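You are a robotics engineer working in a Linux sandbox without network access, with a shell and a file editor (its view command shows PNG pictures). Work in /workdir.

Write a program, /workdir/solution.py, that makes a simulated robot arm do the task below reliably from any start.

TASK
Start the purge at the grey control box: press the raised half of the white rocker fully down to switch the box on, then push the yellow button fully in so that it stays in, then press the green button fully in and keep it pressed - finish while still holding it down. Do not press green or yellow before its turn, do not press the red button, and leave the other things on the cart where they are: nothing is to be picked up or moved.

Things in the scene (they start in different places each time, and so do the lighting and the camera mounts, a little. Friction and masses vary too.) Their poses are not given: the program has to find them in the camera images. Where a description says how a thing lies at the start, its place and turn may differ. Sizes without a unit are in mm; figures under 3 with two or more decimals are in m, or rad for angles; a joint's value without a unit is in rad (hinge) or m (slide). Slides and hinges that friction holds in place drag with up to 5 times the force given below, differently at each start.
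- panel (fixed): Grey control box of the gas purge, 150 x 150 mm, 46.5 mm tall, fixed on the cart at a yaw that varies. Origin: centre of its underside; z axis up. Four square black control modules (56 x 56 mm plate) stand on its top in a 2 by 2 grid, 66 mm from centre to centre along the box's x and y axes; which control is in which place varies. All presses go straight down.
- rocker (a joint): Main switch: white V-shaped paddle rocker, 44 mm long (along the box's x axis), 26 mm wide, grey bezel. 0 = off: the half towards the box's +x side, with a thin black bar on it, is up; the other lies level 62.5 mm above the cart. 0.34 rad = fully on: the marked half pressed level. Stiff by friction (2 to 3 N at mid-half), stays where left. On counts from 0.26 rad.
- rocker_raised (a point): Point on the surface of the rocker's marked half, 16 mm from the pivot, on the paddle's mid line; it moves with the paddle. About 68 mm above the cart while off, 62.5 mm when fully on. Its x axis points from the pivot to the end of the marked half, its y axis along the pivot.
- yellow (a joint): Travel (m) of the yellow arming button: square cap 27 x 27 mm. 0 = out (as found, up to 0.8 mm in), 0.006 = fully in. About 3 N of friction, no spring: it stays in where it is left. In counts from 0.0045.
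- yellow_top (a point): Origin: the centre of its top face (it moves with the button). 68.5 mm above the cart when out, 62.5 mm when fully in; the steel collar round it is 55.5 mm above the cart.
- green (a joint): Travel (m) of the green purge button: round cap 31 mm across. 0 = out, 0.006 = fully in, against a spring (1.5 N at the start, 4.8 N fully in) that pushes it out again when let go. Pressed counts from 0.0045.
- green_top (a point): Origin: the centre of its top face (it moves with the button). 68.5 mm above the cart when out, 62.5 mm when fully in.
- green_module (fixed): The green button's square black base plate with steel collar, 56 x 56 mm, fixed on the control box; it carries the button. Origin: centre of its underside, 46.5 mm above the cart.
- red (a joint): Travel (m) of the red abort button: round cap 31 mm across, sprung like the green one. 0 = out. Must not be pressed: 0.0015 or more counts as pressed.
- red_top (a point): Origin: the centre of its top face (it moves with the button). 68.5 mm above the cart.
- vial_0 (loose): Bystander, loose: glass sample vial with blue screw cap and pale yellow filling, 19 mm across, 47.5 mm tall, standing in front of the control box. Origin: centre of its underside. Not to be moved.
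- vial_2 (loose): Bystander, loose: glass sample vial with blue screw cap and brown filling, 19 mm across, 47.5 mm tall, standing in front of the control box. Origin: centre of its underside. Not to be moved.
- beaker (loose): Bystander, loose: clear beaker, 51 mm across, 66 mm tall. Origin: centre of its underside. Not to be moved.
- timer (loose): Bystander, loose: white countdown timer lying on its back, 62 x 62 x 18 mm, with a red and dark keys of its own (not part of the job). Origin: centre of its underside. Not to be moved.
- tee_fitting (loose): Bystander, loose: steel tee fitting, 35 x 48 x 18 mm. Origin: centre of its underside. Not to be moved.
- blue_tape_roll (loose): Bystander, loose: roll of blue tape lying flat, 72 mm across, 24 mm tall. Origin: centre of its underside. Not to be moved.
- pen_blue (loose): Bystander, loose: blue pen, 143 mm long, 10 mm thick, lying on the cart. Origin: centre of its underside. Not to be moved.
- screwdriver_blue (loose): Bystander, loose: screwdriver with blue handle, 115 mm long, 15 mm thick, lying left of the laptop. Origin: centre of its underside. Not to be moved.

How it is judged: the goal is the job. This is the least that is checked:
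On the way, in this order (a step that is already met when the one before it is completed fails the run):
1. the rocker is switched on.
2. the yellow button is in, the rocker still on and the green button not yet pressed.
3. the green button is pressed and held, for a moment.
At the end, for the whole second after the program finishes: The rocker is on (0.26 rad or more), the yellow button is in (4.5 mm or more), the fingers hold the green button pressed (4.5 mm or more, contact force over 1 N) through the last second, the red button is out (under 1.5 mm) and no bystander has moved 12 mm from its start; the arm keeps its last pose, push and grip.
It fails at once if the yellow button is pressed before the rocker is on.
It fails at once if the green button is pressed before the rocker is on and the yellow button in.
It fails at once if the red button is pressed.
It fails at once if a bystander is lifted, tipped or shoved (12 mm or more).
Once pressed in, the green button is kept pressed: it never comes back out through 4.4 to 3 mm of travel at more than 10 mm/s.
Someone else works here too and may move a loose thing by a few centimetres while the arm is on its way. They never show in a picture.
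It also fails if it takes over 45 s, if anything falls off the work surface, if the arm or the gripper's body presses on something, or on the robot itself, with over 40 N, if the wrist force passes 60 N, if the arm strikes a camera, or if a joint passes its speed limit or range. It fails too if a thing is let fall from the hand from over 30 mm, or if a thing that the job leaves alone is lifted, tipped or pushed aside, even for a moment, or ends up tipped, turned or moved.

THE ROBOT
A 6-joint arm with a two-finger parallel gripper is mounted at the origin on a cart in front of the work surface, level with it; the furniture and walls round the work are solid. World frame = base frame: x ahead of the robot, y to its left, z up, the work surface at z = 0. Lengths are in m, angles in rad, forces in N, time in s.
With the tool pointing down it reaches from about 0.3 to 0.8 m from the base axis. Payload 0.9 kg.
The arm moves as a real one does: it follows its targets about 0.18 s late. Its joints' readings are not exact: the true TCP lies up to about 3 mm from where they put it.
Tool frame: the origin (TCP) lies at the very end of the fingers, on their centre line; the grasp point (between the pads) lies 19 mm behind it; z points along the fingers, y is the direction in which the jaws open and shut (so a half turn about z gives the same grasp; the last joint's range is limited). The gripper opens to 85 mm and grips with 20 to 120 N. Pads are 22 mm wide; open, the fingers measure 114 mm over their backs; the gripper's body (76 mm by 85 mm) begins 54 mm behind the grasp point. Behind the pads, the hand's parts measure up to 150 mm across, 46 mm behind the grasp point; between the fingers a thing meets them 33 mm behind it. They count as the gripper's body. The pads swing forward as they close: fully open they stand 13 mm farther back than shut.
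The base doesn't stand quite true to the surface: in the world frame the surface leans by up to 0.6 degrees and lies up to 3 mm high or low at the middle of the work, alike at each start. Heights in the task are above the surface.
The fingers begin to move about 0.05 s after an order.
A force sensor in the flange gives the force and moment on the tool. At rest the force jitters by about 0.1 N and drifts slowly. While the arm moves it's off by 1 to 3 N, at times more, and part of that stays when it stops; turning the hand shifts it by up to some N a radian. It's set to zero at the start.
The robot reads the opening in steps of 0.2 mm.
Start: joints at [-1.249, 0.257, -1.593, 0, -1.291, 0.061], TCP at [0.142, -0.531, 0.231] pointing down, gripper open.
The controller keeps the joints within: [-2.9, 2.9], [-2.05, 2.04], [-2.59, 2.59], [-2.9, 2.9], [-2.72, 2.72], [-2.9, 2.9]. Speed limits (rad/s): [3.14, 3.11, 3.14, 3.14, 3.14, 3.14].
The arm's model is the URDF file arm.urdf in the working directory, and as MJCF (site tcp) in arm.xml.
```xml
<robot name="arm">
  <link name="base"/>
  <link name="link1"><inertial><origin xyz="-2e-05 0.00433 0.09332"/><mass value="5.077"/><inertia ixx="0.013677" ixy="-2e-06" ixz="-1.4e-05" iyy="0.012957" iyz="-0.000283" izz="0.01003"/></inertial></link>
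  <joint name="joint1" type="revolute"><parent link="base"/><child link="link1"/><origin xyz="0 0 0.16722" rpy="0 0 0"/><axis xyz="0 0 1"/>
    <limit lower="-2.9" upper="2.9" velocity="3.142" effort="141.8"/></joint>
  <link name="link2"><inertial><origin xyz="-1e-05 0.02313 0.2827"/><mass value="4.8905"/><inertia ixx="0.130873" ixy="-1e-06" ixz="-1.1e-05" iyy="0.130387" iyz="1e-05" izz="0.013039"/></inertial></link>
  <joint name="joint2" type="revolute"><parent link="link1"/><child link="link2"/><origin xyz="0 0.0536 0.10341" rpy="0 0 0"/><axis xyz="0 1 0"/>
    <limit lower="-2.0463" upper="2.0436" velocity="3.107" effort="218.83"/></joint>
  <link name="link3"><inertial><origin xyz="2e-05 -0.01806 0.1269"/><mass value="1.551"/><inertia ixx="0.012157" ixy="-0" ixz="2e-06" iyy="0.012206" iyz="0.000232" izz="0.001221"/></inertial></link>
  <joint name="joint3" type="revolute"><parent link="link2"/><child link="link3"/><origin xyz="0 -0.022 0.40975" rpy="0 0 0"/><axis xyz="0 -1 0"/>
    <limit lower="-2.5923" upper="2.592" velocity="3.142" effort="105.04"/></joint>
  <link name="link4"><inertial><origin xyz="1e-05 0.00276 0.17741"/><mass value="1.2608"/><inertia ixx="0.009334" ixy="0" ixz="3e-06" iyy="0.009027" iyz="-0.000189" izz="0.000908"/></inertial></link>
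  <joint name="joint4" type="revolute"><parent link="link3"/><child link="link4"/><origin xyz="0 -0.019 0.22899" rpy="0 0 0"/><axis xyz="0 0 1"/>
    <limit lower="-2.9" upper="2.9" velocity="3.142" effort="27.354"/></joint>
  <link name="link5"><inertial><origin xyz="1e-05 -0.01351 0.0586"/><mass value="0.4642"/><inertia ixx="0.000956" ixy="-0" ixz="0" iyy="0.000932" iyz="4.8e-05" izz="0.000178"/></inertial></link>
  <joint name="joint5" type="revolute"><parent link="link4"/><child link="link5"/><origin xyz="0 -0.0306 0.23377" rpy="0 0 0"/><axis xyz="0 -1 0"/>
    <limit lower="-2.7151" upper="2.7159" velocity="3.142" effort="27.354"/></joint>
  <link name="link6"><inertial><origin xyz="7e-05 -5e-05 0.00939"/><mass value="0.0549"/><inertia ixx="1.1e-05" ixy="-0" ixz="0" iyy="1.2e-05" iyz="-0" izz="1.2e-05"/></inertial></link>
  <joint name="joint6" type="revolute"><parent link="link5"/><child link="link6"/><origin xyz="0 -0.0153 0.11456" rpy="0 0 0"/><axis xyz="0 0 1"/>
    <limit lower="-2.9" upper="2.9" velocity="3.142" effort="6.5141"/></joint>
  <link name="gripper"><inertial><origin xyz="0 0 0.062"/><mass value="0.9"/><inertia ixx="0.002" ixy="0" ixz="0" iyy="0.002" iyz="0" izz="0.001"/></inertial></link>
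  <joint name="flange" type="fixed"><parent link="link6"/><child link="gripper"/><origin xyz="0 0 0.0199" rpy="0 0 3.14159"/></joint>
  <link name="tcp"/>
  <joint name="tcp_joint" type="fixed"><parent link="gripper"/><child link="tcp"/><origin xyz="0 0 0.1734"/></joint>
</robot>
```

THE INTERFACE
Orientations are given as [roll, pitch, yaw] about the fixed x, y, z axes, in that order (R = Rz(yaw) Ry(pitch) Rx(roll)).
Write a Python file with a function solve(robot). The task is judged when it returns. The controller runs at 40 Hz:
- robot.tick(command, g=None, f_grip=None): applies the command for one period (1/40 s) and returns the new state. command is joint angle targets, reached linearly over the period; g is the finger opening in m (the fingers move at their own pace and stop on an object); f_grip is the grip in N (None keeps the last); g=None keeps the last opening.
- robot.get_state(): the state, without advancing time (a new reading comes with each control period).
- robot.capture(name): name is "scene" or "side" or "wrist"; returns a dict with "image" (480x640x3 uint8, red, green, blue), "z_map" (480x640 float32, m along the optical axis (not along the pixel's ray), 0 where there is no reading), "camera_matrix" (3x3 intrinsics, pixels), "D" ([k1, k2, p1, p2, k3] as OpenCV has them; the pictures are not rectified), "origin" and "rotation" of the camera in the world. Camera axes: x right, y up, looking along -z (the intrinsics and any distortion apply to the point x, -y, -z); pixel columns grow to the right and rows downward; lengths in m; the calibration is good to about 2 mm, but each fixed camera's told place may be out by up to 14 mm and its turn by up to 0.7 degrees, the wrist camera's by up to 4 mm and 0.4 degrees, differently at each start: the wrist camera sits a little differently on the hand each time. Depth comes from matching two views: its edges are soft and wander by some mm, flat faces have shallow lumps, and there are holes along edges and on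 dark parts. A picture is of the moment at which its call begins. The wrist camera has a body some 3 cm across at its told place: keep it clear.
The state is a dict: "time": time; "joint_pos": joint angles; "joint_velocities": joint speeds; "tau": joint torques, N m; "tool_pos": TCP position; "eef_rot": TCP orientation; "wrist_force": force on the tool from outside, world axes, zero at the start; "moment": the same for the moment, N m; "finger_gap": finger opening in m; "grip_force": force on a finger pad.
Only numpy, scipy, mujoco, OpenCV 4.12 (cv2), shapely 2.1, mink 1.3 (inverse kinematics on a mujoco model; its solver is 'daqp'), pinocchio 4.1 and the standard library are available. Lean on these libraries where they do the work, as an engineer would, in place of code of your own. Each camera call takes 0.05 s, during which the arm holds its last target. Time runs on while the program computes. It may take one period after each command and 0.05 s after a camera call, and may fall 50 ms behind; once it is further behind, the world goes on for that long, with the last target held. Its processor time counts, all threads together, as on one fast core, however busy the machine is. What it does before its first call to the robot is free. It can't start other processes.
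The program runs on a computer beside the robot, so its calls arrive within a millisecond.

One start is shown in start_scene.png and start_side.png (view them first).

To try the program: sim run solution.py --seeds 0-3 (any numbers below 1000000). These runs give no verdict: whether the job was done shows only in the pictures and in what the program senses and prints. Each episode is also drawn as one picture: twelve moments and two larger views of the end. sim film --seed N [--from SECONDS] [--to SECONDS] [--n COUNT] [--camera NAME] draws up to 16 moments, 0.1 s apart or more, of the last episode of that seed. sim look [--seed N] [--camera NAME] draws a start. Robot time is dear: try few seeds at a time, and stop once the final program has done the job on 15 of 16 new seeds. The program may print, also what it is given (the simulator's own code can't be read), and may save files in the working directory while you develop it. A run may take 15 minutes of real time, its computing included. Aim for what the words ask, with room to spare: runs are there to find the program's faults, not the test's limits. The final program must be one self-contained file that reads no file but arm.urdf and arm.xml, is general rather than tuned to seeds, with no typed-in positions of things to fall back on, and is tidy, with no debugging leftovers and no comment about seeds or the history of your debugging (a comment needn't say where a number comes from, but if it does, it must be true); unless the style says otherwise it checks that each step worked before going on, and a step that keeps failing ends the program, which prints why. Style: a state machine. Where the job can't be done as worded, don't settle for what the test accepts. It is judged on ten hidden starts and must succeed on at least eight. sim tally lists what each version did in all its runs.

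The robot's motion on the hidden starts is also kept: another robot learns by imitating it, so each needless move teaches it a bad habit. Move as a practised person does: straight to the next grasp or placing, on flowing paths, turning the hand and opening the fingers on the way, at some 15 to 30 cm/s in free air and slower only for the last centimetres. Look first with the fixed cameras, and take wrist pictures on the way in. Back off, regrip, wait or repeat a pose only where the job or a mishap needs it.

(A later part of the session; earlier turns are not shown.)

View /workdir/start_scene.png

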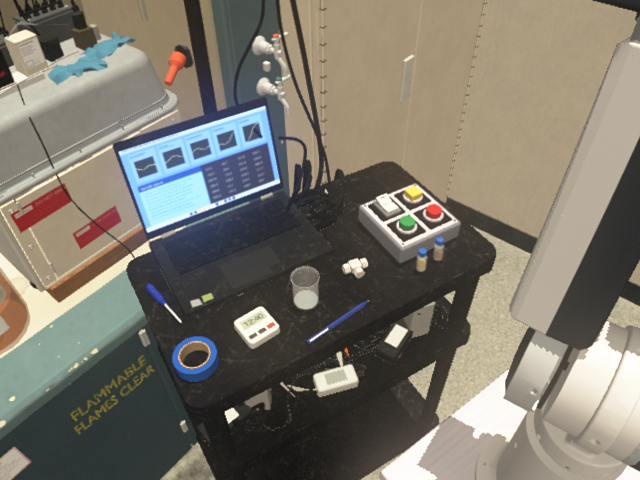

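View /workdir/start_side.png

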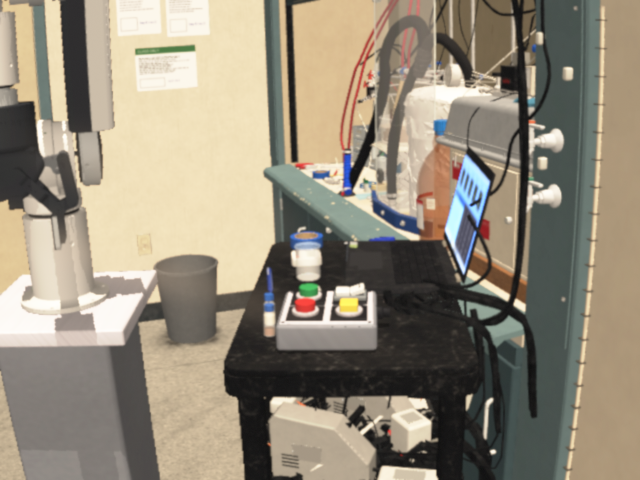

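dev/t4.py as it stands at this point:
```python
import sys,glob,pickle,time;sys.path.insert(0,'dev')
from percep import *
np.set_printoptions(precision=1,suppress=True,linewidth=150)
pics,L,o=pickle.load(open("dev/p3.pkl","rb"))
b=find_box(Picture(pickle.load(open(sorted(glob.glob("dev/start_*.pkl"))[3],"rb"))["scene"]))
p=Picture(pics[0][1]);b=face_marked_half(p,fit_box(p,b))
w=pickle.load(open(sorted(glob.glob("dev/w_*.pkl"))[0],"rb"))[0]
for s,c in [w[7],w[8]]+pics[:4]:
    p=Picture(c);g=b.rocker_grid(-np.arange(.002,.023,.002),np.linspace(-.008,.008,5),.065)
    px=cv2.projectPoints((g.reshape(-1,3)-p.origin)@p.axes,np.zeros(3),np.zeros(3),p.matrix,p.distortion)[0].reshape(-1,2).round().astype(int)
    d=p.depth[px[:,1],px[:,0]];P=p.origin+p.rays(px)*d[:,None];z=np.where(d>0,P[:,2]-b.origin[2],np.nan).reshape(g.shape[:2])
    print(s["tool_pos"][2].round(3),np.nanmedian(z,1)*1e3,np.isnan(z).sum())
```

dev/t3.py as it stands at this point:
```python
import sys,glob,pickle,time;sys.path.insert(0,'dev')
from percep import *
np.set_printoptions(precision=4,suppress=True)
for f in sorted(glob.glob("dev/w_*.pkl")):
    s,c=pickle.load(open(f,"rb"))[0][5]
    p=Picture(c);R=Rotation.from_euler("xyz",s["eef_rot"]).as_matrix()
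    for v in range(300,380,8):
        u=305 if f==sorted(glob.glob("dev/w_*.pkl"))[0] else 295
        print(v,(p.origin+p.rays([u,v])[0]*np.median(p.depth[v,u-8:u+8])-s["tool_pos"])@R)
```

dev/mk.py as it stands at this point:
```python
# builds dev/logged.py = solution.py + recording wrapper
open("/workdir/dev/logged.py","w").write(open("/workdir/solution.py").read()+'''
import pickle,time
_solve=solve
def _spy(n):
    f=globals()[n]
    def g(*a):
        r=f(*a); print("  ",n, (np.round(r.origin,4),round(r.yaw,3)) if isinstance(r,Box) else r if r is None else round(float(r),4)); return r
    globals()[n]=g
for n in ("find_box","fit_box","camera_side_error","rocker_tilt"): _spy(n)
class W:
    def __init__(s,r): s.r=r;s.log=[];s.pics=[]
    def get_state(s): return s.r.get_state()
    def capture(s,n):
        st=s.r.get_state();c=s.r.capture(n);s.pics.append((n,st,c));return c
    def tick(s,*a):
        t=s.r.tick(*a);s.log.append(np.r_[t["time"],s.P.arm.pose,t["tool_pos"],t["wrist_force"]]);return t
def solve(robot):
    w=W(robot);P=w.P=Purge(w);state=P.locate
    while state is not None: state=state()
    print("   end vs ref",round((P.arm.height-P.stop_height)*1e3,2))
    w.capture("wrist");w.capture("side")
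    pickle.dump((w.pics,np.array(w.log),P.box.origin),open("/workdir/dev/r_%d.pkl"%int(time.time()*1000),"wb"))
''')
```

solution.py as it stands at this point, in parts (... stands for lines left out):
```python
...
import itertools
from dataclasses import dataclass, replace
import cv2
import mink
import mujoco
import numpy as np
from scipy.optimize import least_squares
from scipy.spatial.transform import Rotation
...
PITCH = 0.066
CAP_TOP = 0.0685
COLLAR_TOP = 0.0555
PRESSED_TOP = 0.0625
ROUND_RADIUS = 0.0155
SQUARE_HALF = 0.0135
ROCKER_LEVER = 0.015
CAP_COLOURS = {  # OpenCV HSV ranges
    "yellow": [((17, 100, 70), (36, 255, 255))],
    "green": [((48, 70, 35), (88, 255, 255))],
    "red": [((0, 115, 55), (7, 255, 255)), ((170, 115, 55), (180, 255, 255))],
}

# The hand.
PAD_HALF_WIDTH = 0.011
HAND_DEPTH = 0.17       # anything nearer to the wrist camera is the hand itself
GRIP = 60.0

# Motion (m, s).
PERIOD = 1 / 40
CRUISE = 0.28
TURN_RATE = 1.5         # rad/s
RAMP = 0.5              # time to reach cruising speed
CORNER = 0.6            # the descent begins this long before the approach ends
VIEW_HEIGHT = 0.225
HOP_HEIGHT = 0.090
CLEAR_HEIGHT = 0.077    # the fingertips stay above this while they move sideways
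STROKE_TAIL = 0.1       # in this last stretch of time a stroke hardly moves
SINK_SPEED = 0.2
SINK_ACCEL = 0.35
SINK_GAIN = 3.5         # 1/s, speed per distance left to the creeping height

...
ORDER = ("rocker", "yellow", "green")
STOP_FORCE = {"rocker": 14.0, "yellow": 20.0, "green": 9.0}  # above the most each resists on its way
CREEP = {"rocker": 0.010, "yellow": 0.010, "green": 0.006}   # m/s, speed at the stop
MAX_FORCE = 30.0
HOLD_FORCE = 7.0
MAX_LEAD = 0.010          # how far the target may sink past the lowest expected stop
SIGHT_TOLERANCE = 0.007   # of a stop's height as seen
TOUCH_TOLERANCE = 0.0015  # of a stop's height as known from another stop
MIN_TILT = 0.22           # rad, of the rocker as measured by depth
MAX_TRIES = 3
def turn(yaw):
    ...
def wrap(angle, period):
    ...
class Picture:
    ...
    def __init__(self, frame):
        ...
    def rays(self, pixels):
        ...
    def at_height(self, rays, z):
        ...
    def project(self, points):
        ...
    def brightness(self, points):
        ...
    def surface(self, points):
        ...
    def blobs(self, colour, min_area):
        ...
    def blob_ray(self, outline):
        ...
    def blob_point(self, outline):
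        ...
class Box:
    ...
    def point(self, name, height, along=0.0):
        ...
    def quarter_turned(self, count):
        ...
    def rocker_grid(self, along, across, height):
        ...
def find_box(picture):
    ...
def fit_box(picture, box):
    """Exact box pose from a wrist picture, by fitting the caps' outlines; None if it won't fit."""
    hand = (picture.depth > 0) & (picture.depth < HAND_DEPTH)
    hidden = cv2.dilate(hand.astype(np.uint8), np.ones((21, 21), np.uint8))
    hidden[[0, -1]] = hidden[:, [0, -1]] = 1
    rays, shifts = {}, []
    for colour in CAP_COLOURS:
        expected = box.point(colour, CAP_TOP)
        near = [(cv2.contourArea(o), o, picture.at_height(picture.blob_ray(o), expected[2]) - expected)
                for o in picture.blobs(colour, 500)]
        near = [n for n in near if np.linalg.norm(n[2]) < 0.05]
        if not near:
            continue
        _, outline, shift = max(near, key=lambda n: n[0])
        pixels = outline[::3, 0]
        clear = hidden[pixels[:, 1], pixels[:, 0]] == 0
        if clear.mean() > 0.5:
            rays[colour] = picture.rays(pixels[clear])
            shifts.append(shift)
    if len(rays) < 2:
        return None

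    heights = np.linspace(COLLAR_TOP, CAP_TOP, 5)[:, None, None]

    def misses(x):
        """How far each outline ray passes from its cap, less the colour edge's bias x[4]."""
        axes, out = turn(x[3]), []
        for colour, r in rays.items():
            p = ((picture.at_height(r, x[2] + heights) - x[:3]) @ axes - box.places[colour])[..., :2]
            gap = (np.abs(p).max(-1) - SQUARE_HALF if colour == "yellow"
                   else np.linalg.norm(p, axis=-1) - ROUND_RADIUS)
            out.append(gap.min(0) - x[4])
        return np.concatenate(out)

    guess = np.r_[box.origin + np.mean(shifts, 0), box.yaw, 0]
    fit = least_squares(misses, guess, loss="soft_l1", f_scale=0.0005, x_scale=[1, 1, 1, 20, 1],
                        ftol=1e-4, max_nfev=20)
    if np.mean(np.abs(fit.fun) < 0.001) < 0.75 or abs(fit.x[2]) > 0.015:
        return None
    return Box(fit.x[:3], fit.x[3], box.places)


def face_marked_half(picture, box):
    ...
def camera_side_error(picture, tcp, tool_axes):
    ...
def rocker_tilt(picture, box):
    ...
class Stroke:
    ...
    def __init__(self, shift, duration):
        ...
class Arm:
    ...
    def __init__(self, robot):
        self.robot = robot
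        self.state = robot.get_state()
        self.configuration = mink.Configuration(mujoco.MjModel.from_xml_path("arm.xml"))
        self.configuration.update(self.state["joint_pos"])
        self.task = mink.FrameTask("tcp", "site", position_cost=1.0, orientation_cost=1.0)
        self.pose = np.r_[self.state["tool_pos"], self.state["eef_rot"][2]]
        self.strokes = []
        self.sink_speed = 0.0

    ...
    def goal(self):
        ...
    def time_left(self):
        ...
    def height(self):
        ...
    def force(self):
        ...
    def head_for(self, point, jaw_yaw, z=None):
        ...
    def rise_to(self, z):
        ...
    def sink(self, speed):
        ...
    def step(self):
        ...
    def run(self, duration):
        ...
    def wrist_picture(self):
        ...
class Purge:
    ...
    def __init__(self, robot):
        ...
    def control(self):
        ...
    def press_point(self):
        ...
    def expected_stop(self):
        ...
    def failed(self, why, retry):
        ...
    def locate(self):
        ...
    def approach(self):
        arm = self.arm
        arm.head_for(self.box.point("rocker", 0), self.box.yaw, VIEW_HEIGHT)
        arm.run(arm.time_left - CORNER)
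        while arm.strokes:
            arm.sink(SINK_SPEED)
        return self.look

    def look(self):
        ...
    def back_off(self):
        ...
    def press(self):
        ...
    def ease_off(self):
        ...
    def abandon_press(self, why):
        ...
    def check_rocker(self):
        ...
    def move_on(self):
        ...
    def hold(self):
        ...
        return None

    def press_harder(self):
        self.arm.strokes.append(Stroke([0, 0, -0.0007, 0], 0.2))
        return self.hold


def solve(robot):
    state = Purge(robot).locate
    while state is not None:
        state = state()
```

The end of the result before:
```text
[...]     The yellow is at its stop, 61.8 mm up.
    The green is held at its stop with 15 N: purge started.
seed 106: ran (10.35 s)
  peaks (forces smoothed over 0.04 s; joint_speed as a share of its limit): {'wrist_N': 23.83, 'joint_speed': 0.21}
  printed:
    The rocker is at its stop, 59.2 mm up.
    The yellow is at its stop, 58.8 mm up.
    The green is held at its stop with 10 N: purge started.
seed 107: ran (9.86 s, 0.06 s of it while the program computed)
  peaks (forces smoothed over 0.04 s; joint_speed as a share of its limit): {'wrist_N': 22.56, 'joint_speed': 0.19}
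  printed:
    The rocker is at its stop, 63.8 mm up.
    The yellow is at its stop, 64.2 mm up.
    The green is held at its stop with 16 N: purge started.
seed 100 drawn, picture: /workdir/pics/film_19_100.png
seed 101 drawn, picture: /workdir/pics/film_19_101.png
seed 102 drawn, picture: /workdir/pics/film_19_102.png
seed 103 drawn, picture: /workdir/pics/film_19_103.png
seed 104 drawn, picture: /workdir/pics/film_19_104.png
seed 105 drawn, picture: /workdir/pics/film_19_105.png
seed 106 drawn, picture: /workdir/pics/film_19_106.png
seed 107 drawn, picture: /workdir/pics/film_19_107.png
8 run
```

```bash
cd /workdir; python3 dev/mk.py; sim run dev/logged.py --seeds 105; python3 - <<'E'
import pickle,glob,cv2,numpy as np,time
from solution import *
for f in sorted(glob.glob("dev/r_*.pkl")):
    pics,L,o=pickle.load(open(f,"rb"));d=np.diff(L[:,0]);print(L[0,0],[(L[i,0].round(2),d[i].round(3)) for i in np.where(d>.03)[0]])
ims=[]
for n,s,c in pics[2:4]:
    p=Picture(c);im=p.rgb[...,::-1].copy()
    h=cv2.dilate(((p.depth>0)&(p.depth<HAND_DEPTH)).astype(np.uint8),np.ones((21,21),np.uint8))
    cv2.drawContours(im,cv2.findContours(h,0,1)[0],-1,(255,0,255))
    for k in CAP_COLOURS: cv2.drawContours(im,p.blobs(k,100),-1,(255,255,0))
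    ims.append(im);print(s["tool_pos"])
cv2.imwrite("dev/a.png",np.hstack(ims))
E
```

View /workdir/dev/a.png

```text
seed 105: ran (12.17 s, 0.09 s of it while the program computed)
  peaks (forces smoothed over 0.04 s; joint_speed as a share of its limit): {'wrist_N': 24.96, 'joint_speed': 0.28}
  printed:
       find_box (array([ 0.5314, -0.1756,  0.    ]), np.float64(2.781))
       find_box (array([ 0.5401, -0.1877,  0.    ]), np.float64(2.762))
       camera_side_error 0.003
       fit_box None
    Trying the rocker again: the buttons don't fit the wrist picture.
       camera_side_error 0.0028
       fit_box (array([ 0.5344, -0.1794,  0.0012]), np.float64(2.776))
       camera_side_error 0.0033
       rocker_tilt 0.331
    The rocker is at its stop, 61.8 mm up.
    The yellow is at its stop, 62.0 mm up.
    The green is held at its stop with 14 N: purge started.
       end vs ref -0.5
seed 105 drawn, picture: /workdir/pics/film_20_105.png
1 run
0.1917 [(np.float64(2.34), np.float64(0.075)), (np.float64(4.22), np.float64(0.075))]
0.175 [(np.float64(2.72), np.float64(0.075)), (np.float64(4.55), np.float64(0.125))]
0.175 [(np.float64(2.58), np.float64(0.075)), (np.float64(4.45), np.float64(0.075))]
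0.125 [(np.float64(2.33), np.float64(0.075)), (np.float64(3.75), np.float64(0.075)), (np.float64(5.85), np.float64(0.075)), (np.float64(7.3), np.float64(0.075)), (np.float64(9.32), np.float64(0.075))]
0.125 [(np.float64(2.33), np.float64(0.075)), (np.float64(3.75), np.float64(0.075)), (np.float64(6.12), np.float64(0.075))]
[ 0.48818745 -0.20598047  0.19155269]
[ 0.54677899 -0.1511766   0.22491859]
```

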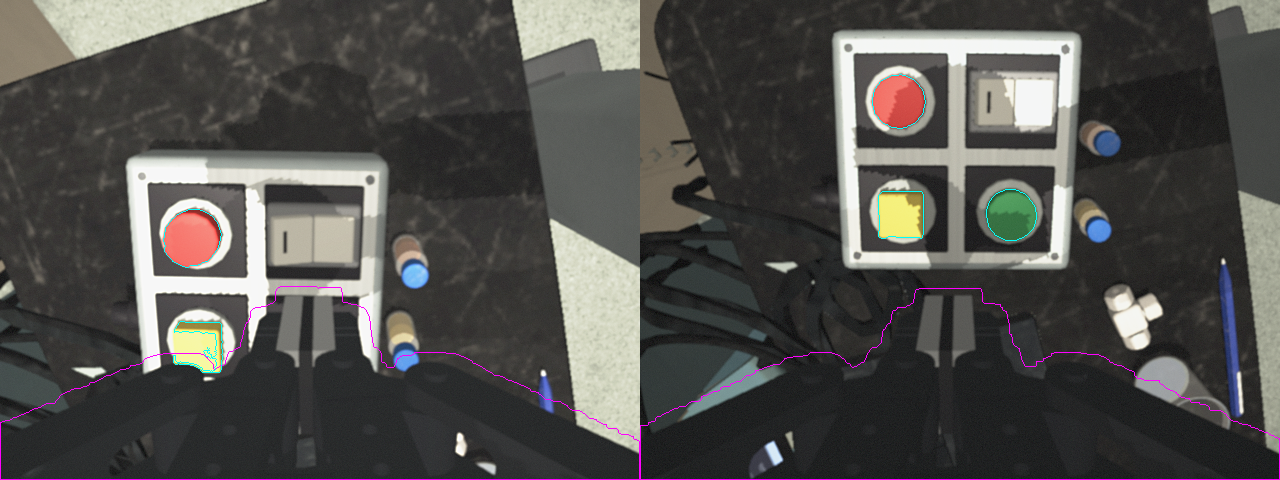

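```bash
cd /workdir; python3 - <<'E'
s=open("solution.py").read()
def rep(a,b):
    global s
    assert s.count(a)==1,a
    s=s.replace(a,b)
rep('''{  # OpenCV HSV ranges
    "yellow": [((17, 100, 70), (36, 255, 255))],
    "green": [((48, 70, 35), (88, 255, 255))],
    "red": [((0, 115, 55), (7, 255, 255)), ((170, 115, 55), (180, 255, 255))],''','''{  # OpenCV HSV ranges; in glaring light the caps turn pale
    "yellow": [((17, 100, 70), (36, 255, 255)), ((23, 60, 215), (36, 255, 255))],
    "green": [((48, 60, 35), (88, 255, 255))],
    "red": [((0, 100, 55), (7, 255, 255)), ((170, 100, 55), (180, 255, 255))],''')
rep("CORNER = 0.6 ","CORNER = 0.5 ")
rep("VIEW_HEIGHT = 0.225\n","VIEW_HEIGHT = 0.235\nVIEW_INSET = 0.25       # share of the way from the rocker to the box's centre, for a clearer view\n")
rep('''        arm.head_for(self.box.point("rocker", 0), self.box.yaw, VIEW_HEIGHT)
''','''        rocker = self.box.point("rocker", 0)
        arm.head_for(rocker + VIEW_INSET * (self.box.origin - rocker), self.box.yaw, VIEW_HEIGHT)
''')
rep('''        if clear.mean() > 0.5:
            rays[colour] = picture.rays(pixels[clear])
            shifts.append(shift)
''','''        if clear.mean() > 0.3:
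            rays[colour] = picture.rays(pixels[clear])
            shifts.append((clear.mean(), shift))
''')
rep("box.origin + np.mean(shifts, 0)","box.origin + max(shifts, key=lambda s: s[0])[1]")
rep('''        self.state = robot.get_state()
        self.configuration = mink.Configuration(mujoco.MjModel.from_xml_path("arm.xml"))
        self.configuration.update(self.state["joint_pos"])
        self.task = mink.FrameTask("tcp", "site", position_cost=1.0, orientation_cost=1.0)
''','''        self.configuration = mink.Configuration(mujoco.MjModel.from_xml_path("arm.xml"))
        self.task = mink.FrameTask("tcp", "site", position_cost=1.0, orientation_cost=1.0)
        self.state = robot.get_state()
        self.configuration.update(self.state["joint_pos"])
''')
rep("def solve(robot):\n","def solve(robot):\n    cv2.setNumThreads(1)\n")
open("solution.py","w").write(s)
E
python3 dev/mk.py; sed -i 's/    w=W(robot)/    cv2.setNumThreads(1);w=W(robot)/' dev/mk.py
cat > dev/t5.py <<'E'
import pickle,glob,sys,time;sys.path.insert(0,'.')
from solution import *
cv2.setNumThreads(1);np.set_printoptions(precision=1,suppress=True)
for f in sorted(glob.glob("dev/r_*.pkl")):
    pics,L,o=pickle.load(open(f,"rb"))
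    for gain in (.6,1,1.25,1.5):
        def P(c): return Picture({**c,"image":np.clip(c["image"]*float(gain),0,255).astype(np.uint8)})
        bs=[find_box(P(c)) for n,s,c in pics[:2]];ok=[b is not None for b in bs];b=[b for b in bs if b][0]
        t=time.process_time();p=P(pics[2][2]);r=fit_box(p,b);r=r and face_marked_half(p,r)
        print(gain,ok,r and ((r.origin-o)*1e3,round(wrap(r.yaw,2*np.pi),3)),round(time.process_time()-t,3))
S=[find_box(Picture(pickle.load(open(f,"rb"))["scene"])) for f in sorted(glob.glob("dev/start_*.pkl"))]
for f in sorted(glob.glob("dev/w_*.pkl")):
    pics,log,caps,rock,yaw=pickle.load(open(f,"rb"));b=min(S,key=lambda b:np.linalg.norm(b.point("rocker",.06)-rock))
    for s,c in pics[:8]:
        r=fit_box(Picture(c),b);print(s["tool_pos"]*1e3,r and r.origin*1e3)
E
python3 dev/t5.py
```

```text
0.6 [True, True] (array([2.8, 0.3, 0.2]), np.float64(0.111)) 0.101
1 [True, True] (array([2.8, 0.3, 0.3]), np.float64(0.112)) 0.023
1.25 [True, True] (array([2.8, 0.3, 0.1]), np.float64(0.112)) 0.025
1.5 [True, True] (array([ 2.6,  0.5, -0.6]), np.float64(0.111)) 0.024
0.6 [True, True] (array([-0.6,  0.1,  0.6]), np.float64(-0.269)) 0.029
1 [True, True] (array([-0.6,  0.1,  0.1]), np.float64(-0.27)) 0.029
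1.25 [True, True] (array([-0.6,  0.1,  0.2]), np.float64(-0.27)) 0.027
1.5 [True, True] (array([-0.6,  0.1,  0.1]), np.float64(-0.27)) 0.03
0.6 [True, True] (array([ 0.3,  0.1, -0. ]), np.float64(0.345)) 0.028
1 [True, True] (array([ 0.3,  0.1, -0. ]), np.float64(0.345)) 0.027
1.25 [True, True] (array([ 0.2,  0.1, -0.1]), np.float64(0.345)) 0.027
1.5 [True, True] (array([ 0.3,  0.1, -0.3]), np.float64(0.346)) 0.028
0.6 [True, True] (array([-0.1, -0.3,  1.7]), np.float64(-0.051)) 0.027
1 [True, True] (array([-0.1, -0.4,  1.9]), np.float64(-0.053)) 0.023
1.25 [True, True] (array([-0.1, -0.2,  1.5]), np.float64(-0.052)) 0.028
1.5 [True, True] None 0.031
0.6 [True, True] None 0.038
1 [True, True] (array([-2.2,  1.8, -1.2]), np.float64(-0.362)) 0.022
1.25 [True, True] (array([-2.7,  1.5, -0.5]), np.float64(-0.362)) 0.031
1.5 [True, True] None 0.009
[ 327.9 -336.7  210.1] None
[ 388.1 -269.6  203.6] [ 532.4 -188.4    3.7]
[ 438.6 -215.7  197.5] [ 532.5 -188.8    3.9]
[ 473.1 -178.8  193.5] [ 532.9 -188.7    3.4]
[ 493.9 -159.9  190.2] [ 533.  -188.6    2.7]
[ 495.8 -158.5  190.1] [ 533.  -188.6    2.8]
[ 498.  -158.9  181. ] [ 533.  -188.6    2.3]
[ 495.9 -158.4  130.4] [ 532.8 -188.6    2.4]
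[ 337.7 -371.4  211.7] None
[ 401.2 -315.5  203.5] None
[ 454.7 -271.1  197.7] [ 470.8 -210.1    0.6]
[ 492.6 -241.8  193.4] [ 470.9 -210.7    1.8]
[ 513.2 -225.9  190.2] [ 470.7 -210.6    0.8]
[ 514.7 -224.5  190.1] [ 470.6 -210.6    0.7]
[ 516.4 -225.   181. ] [ 470.8 -210.7    1.4]
[ 514.9 -224.4  130.5] [ 470.8 -210.6    1.3]
```

```bash
cd /workdir; sim run solution.py --seeds 200-207 | grep -v drawn; sim run solution.py --seeds 208-215 | grep -v drawn; ls pics | tail -20
```

```text
seed 200: ran (10.33 s, 0.18 s of it while the program computed)
  peaks (forces smoothed over 0.04 s; joint_speed as a share of its limit): {'wrist_N': 23.18, 'joint_speed': 0.25}
  printed:
    The rocker is at its stop, 64.6 mm up.
    The yellow is at its stop, 64.1 mm up.
    The green is held at its stop with 14 N: purge started.
seed 201: ran (10.37 s, 0.33 s of it while the program computed)
  peaks (forces smoothed over 0.04 s; joint_speed as a share of its limit): {'wrist_N': 26.57, 'joint_speed': 0.25}
  printed:
    The rocker is at its stop, 63.6 mm up.
    The yellow is at its stop, 62.8 mm up.
    The green is held at its stop with 12 N: purge started.
seed 202: ran (9.75 s, 0.05 s of it while the program computed)
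  peaks (forces smoothed over 0.04 s; joint_speed as a share of its limit): {'wrist_N': 23.67, 'joint_speed': 0.21}
  printed:
    The rocker is at its stop, 63.4 mm up.
    The yellow is at its stop, 63.7 mm up.
    The green is held at its stop with 11 N: purge started.
seed 203: ran (9.77 s)
  peaks (forces smoothed over 0.04 s; joint_speed as a share of its limit): {'wrist_N': 23.65, 'joint_speed': 0.24}
  printed:
    The rocker is at its stop, 66.7 mm up.
    The yellow is at its stop, 66.2 mm up.
    The green is held at its stop with 14 N: purge started.
seed 204: ran (10.57 s, 0.17 s of it while the program computed)
  peaks (forces smoothed over 0.04 s; joint_speed as a share of its limit): {'wrist_N': 26.67, 'joint_speed': 0.22}
  printed:
    The rocker is at its stop, 63.1 mm up.
    The yellow is at its stop, 63.3 mm up.
    The green is held at its stop with 14 N: purge started.
seed 205: ran (10.87 s, 0.38 s of it while the program computed)
  peaks (forces smoothed over 0.04 s; joint_speed as a share of its limit): {'wrist_N': 26.01, 'joint_speed': 0.29}
  printed:
    The rocker is at its stop, 59.0 mm up.
    The yellow is at its stop, 58.4 mm up.
    The green is held at its stop with 15 N: purge started.
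seed 206: ran (10.3 s)
  peaks (forces smoothed over 0.04 s; joint_speed as a share of its limit): {'wrist_N': 24.96, 'joint_speed': 0.21}
  printed:
    The rocker is at its stop, 63.5 mm up.
    The yellow is at its stop, 63.1 mm up.
    The green is held at its stop with 10 N: purge started.
seed 207: ran (10.1 s)
  peaks (forces smoothed over 0.04 s; joint_speed as a share of its limit): {'wrist_N': 23.66, 'joint_speed': 0.18}
  printed:
    The rocker is at its stop, 61.6 mm up.
    The yellow is at its stop, 61.8 mm up.
    The green is held at its stop with 14 N: purge started.
8 run
seed 208: ran (10.24 s, 0.12 s of it while the program computed)
  peaks (forces smoothed over 0.04 s; joint_speed as a share of its limit): {'wrist_N': 26.02, 'joint_speed': 0.19}
  printed:
    The rocker is at its stop, 59.5 mm up.
    The yellow is at its stop, 59.7 mm up.
    The green is held at its stop with 13 N: purge started.
seed 209: ran (10.94 s, 0.22 s of it while the program computed)
  peaks (forces smoothed over 0.04 s; joint_speed as a share of its limit): {'wrist_N': 21.09, 'joint_speed': 0.3}
  printed:
    The rocker is at its stop, 61.2 mm up.
    The yellow is at its stop, 60.7 mm up.
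    The green is held at its stop with 14 N: purge started.
seed 210: ran (10.55 s, 0.25 s of it while the program computed)
  peaks (forces smoothed over 0.04 s; joint_speed as a share of its limit): {'wrist_N': 21.48, 'joint_speed': 0.22}
  printed:
    The rocker is at its stop, 64.1 mm up.
    The yellow is at its stop, 63.4 mm up.
    The green is held at its stop with 12 N: purge started.
seed 211: ran (10.11 s, 0.16 s of it while the program computed)
  peaks (forces smoothed over 0.04 s; joint_speed as a share of its limit): {'wrist_N': 25.26, 'joint_speed': 0.19}
  printed:
    The rocker is at its stop, 61.3 mm up.
    The yellow is at its stop, 61.9 mm up.
    The green is held at its stop with 14 N: purge started.
seed 212: ran (10.4 s)
  peaks (forces smoothed over 0.04 s; joint_speed as a share of its limit): {'wrist_N': 24.17, 'joint_speed': 0.2}
  printed:
    The rocker is at its stop, 61.7 mm up.
    The yellow is at its stop, 62.1 mm up.
    The green is held at its stop with 12 N: purge started.
seed 213: ran (10.87 s)
  peaks (forces smoothed over 0.04 s; joint_speed as a share of its limit): {'wrist_N': 24.93, 'joint_speed': 0.21}
  printed:
    The rocker is at its stop, 59.2 mm up.
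    The yellow is at its stop, 59.8 mm up.
    The green is held at its stop with 10 N: purge started.
seed 214: ran (10.61 s, 0.38 s of it while the program computed)
  peaks (forces smoothed over 0.04 s; joint_speed as a share of its limit): {'wrist_N': 22.09, 'joint_speed': 0.21}
  printed:
    The rocker is at its stop, 62.4 mm up.
    The yellow is at its stop, 62.7 mm up.
    The green is held at its stop with 10 N: purge started.
seed 215: ran (10.35 s)
  peaks (forces smoothed over 0.04 s; joint_speed as a share of its limit): {'wrist_N': 25.5, 'joint_speed': 0.19}
  printed:
    The rocker is at its stop, 61.9 mm up.
    The yellow is at its stop, 62.6 mm up.
    The green is held at its stop with 14 N: purge started.
8 run
film_20_105.png
film_28_200.png
film_28_201.png
film_28_202.png
film_28_203.png
film_28_204.png
film_28_205.png
film_28_206.png
film_28_207.png
film_36_208.png
film_36_209.png
film_36_210.png
film_36_211.png
film_36_212.png
film_36_213.png
film_36_214.png
film_36_215.png
film_6_0.png
film_6_1.png
film_7_0.png
```

```bash
cd /workdir; python3 - <<'E'
import cv2,glob,numpy as np
fs=sorted(glob.glob("pics/film_*_2[01][0-9].png"));I=[cv2.imread(f) for f in fs]
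W=[cv2.resize(i[675:,:600],(480,360)) for i in I]
cv2.imwrite("dev/a.png",np.vstack([np.hstack(W[k:k+4]) for k in range(0,16,4)]))
S=[np.hstack([cv2.resize(i[675+210:675+340,600+200:600+420],None,fx=2.2,fy=2.2,interpolation=cv2.INTER_CUBIC)]) for i in I]
cv2.imwrite("dev/b.png",cv2.convertScaleAbs(np.vstack([np.hstack(S[k:k+4]) for k in range(0,16,4)]),alpha=1.4))
E
sim tally
```

View /workdir/dev/a.png

View /workdir/dev/b.png

```text
version 1, dev/probe.py: 4 runs, on seeds 0-3; peak wrist force 0 N, highest fall 0 mm, largest shift of a thing to be left alone 0 mm
version 2, dev/probe2.py: 2 runs, on seeds 0-1; peak wrist force 1 N, highest fall 0 mm, largest shift of a thing to be left alone 0 mm
version 3, dev/probe3.py: 1 runs, on seeds 0; peak wrist force 33 N, highest fall 0 mm, largest shift of a thing to be left alone 0 mm
version 4, dev/logged.py: 3 runs, on seeds 1-3; peak wrist force 27 N, highest fall 0 mm, largest shift of a thing to be left alone 0 mm
version 5, dev/fault.py: 1 runs, on seeds 4; peak wrist force 27 N, highest fall 0 mm, largest shift of a thing to be left alone 0 mm
version 6, solution.py: 8 runs, on seeds 100-107; peak wrist force 28 N, highest fall 0 mm, largest shift of a thing to be left alone 0 mm
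version 7, dev/logged.py: 1 runs, on seeds 105; peak wrist force 25 N, highest fall 0 mm, largest shift of a thing to be left alone 0 mm
version 8, solution.py as it stands: 16 runs, on seeds 200-215; peak wrist force 27 N, highest fall 0 mm, largest shift of a thing to be left alone 0 mm
```

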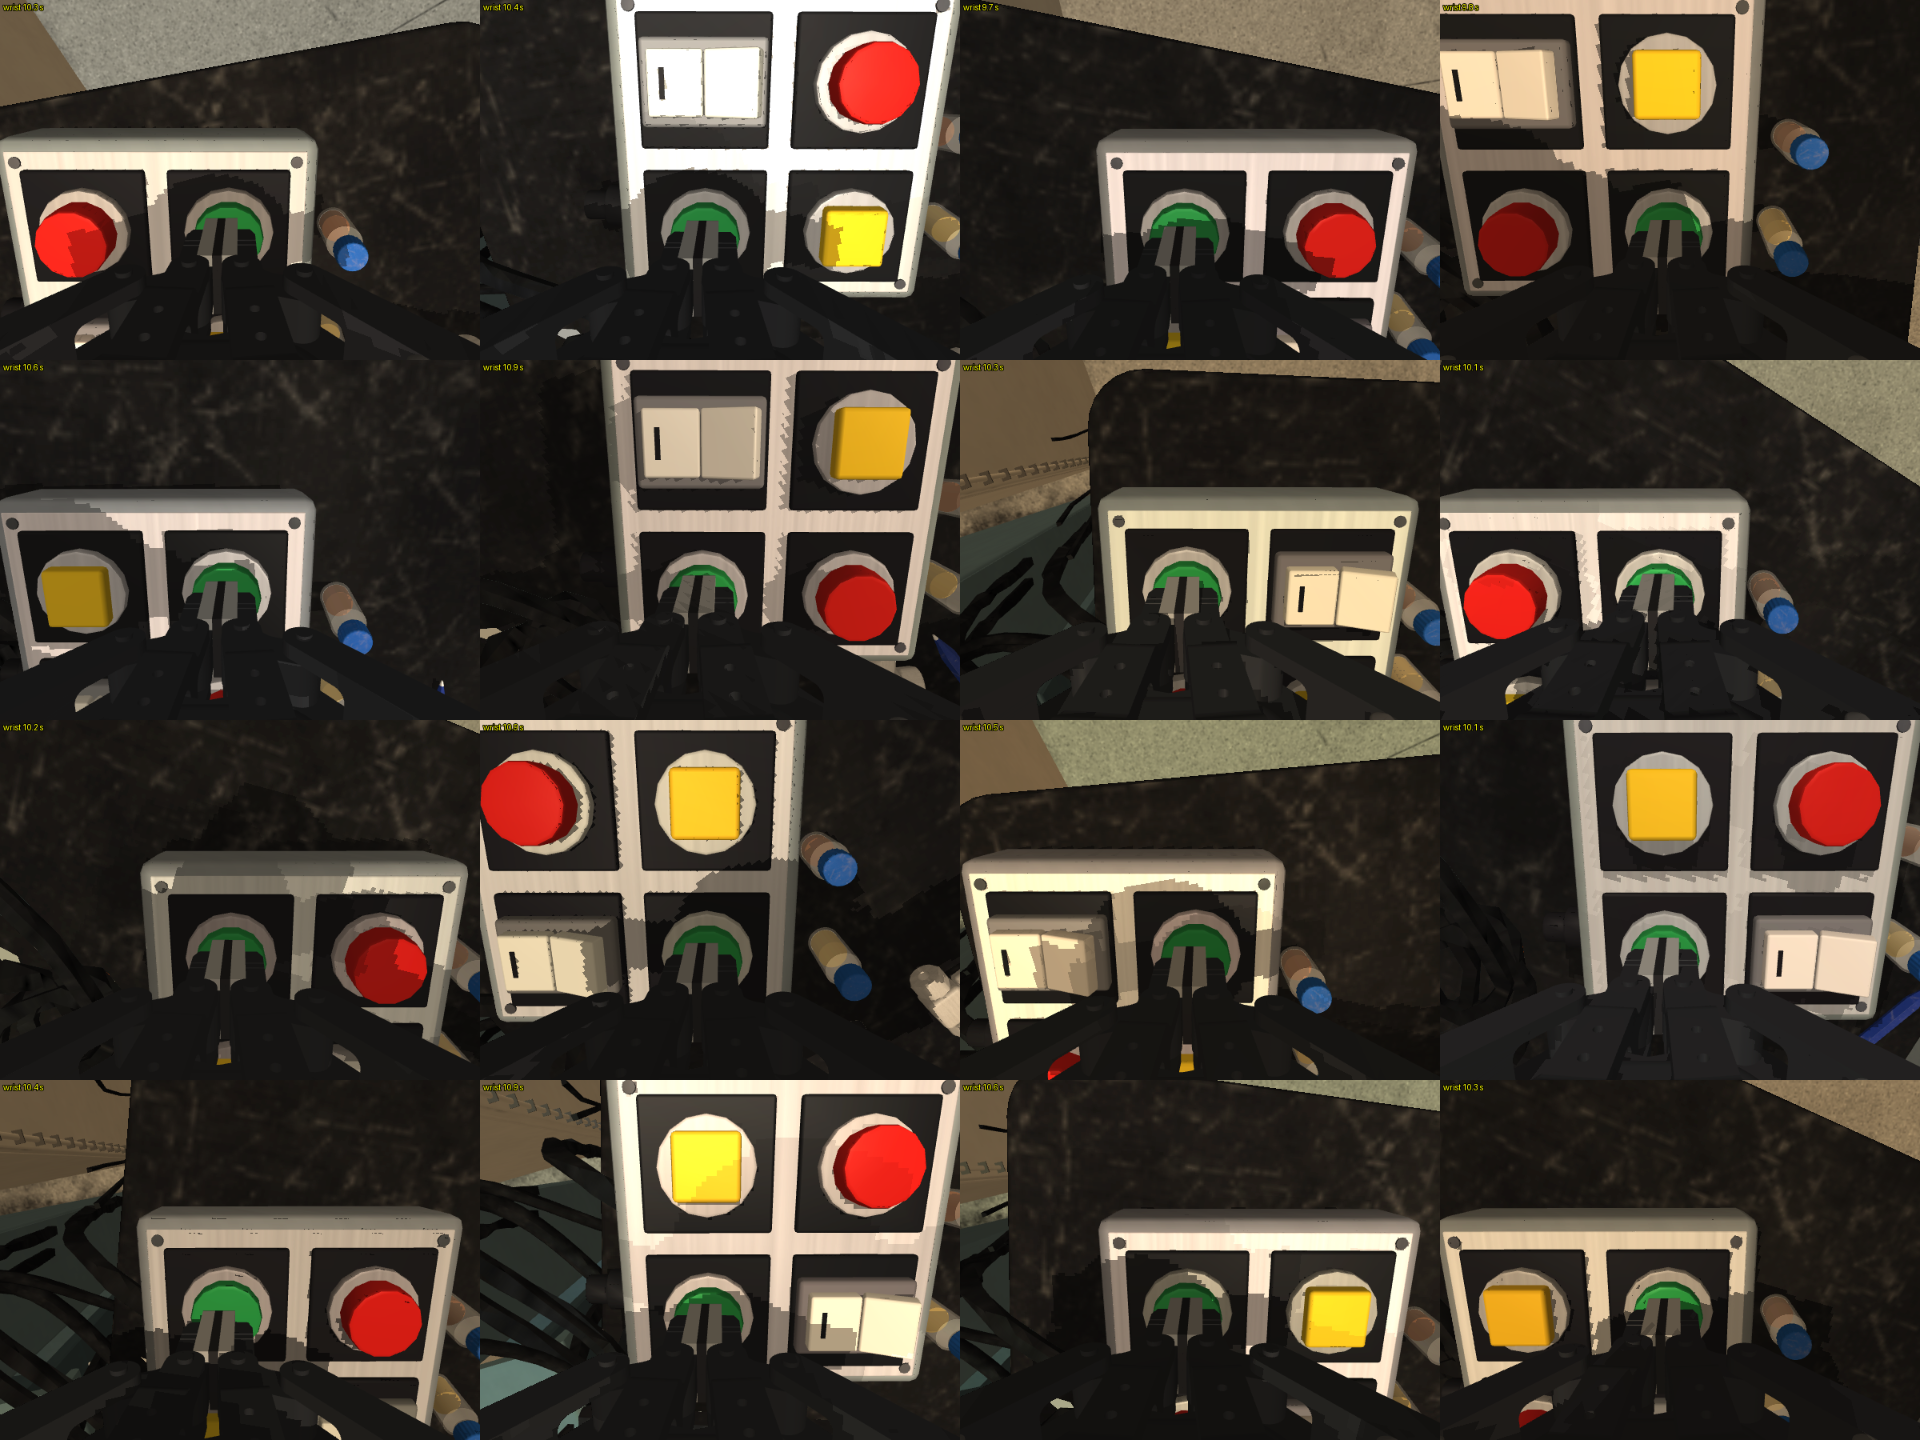

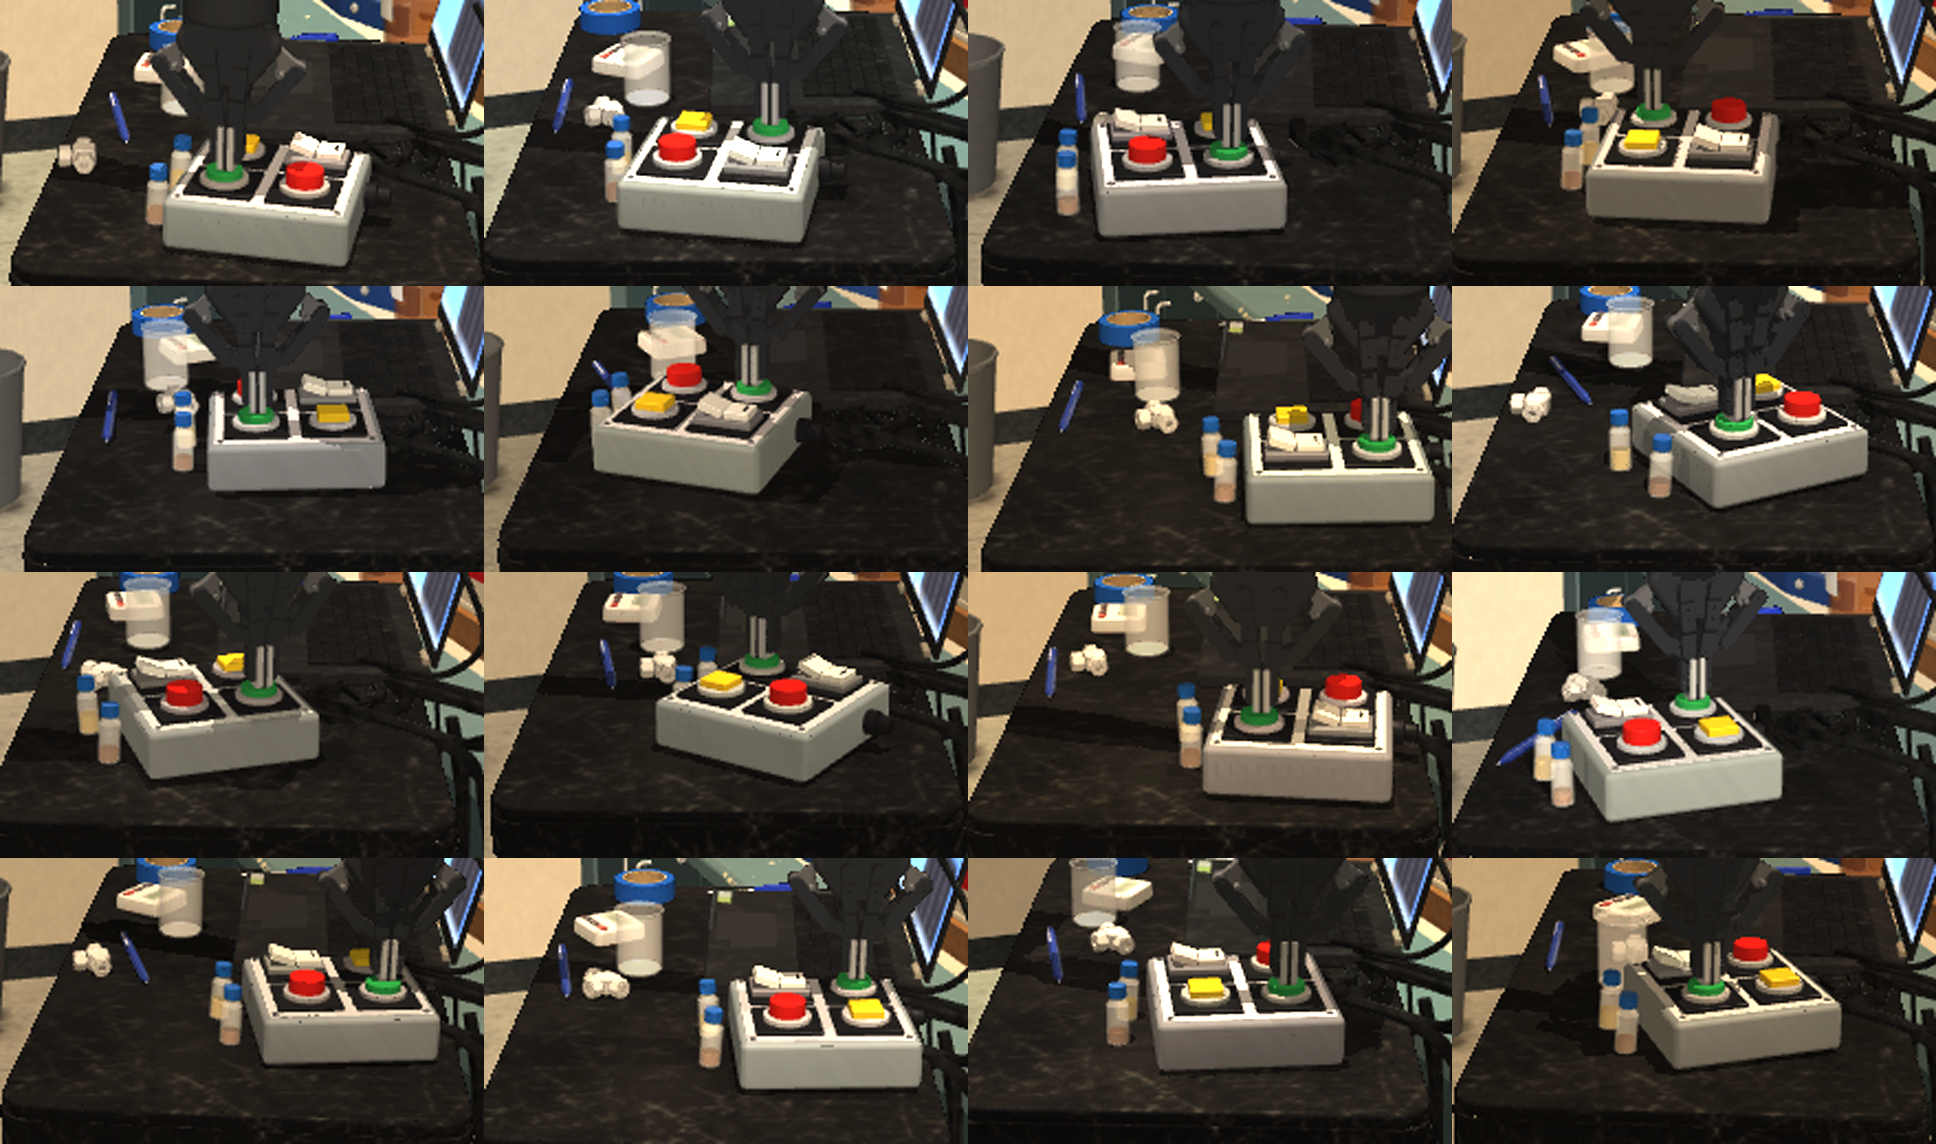

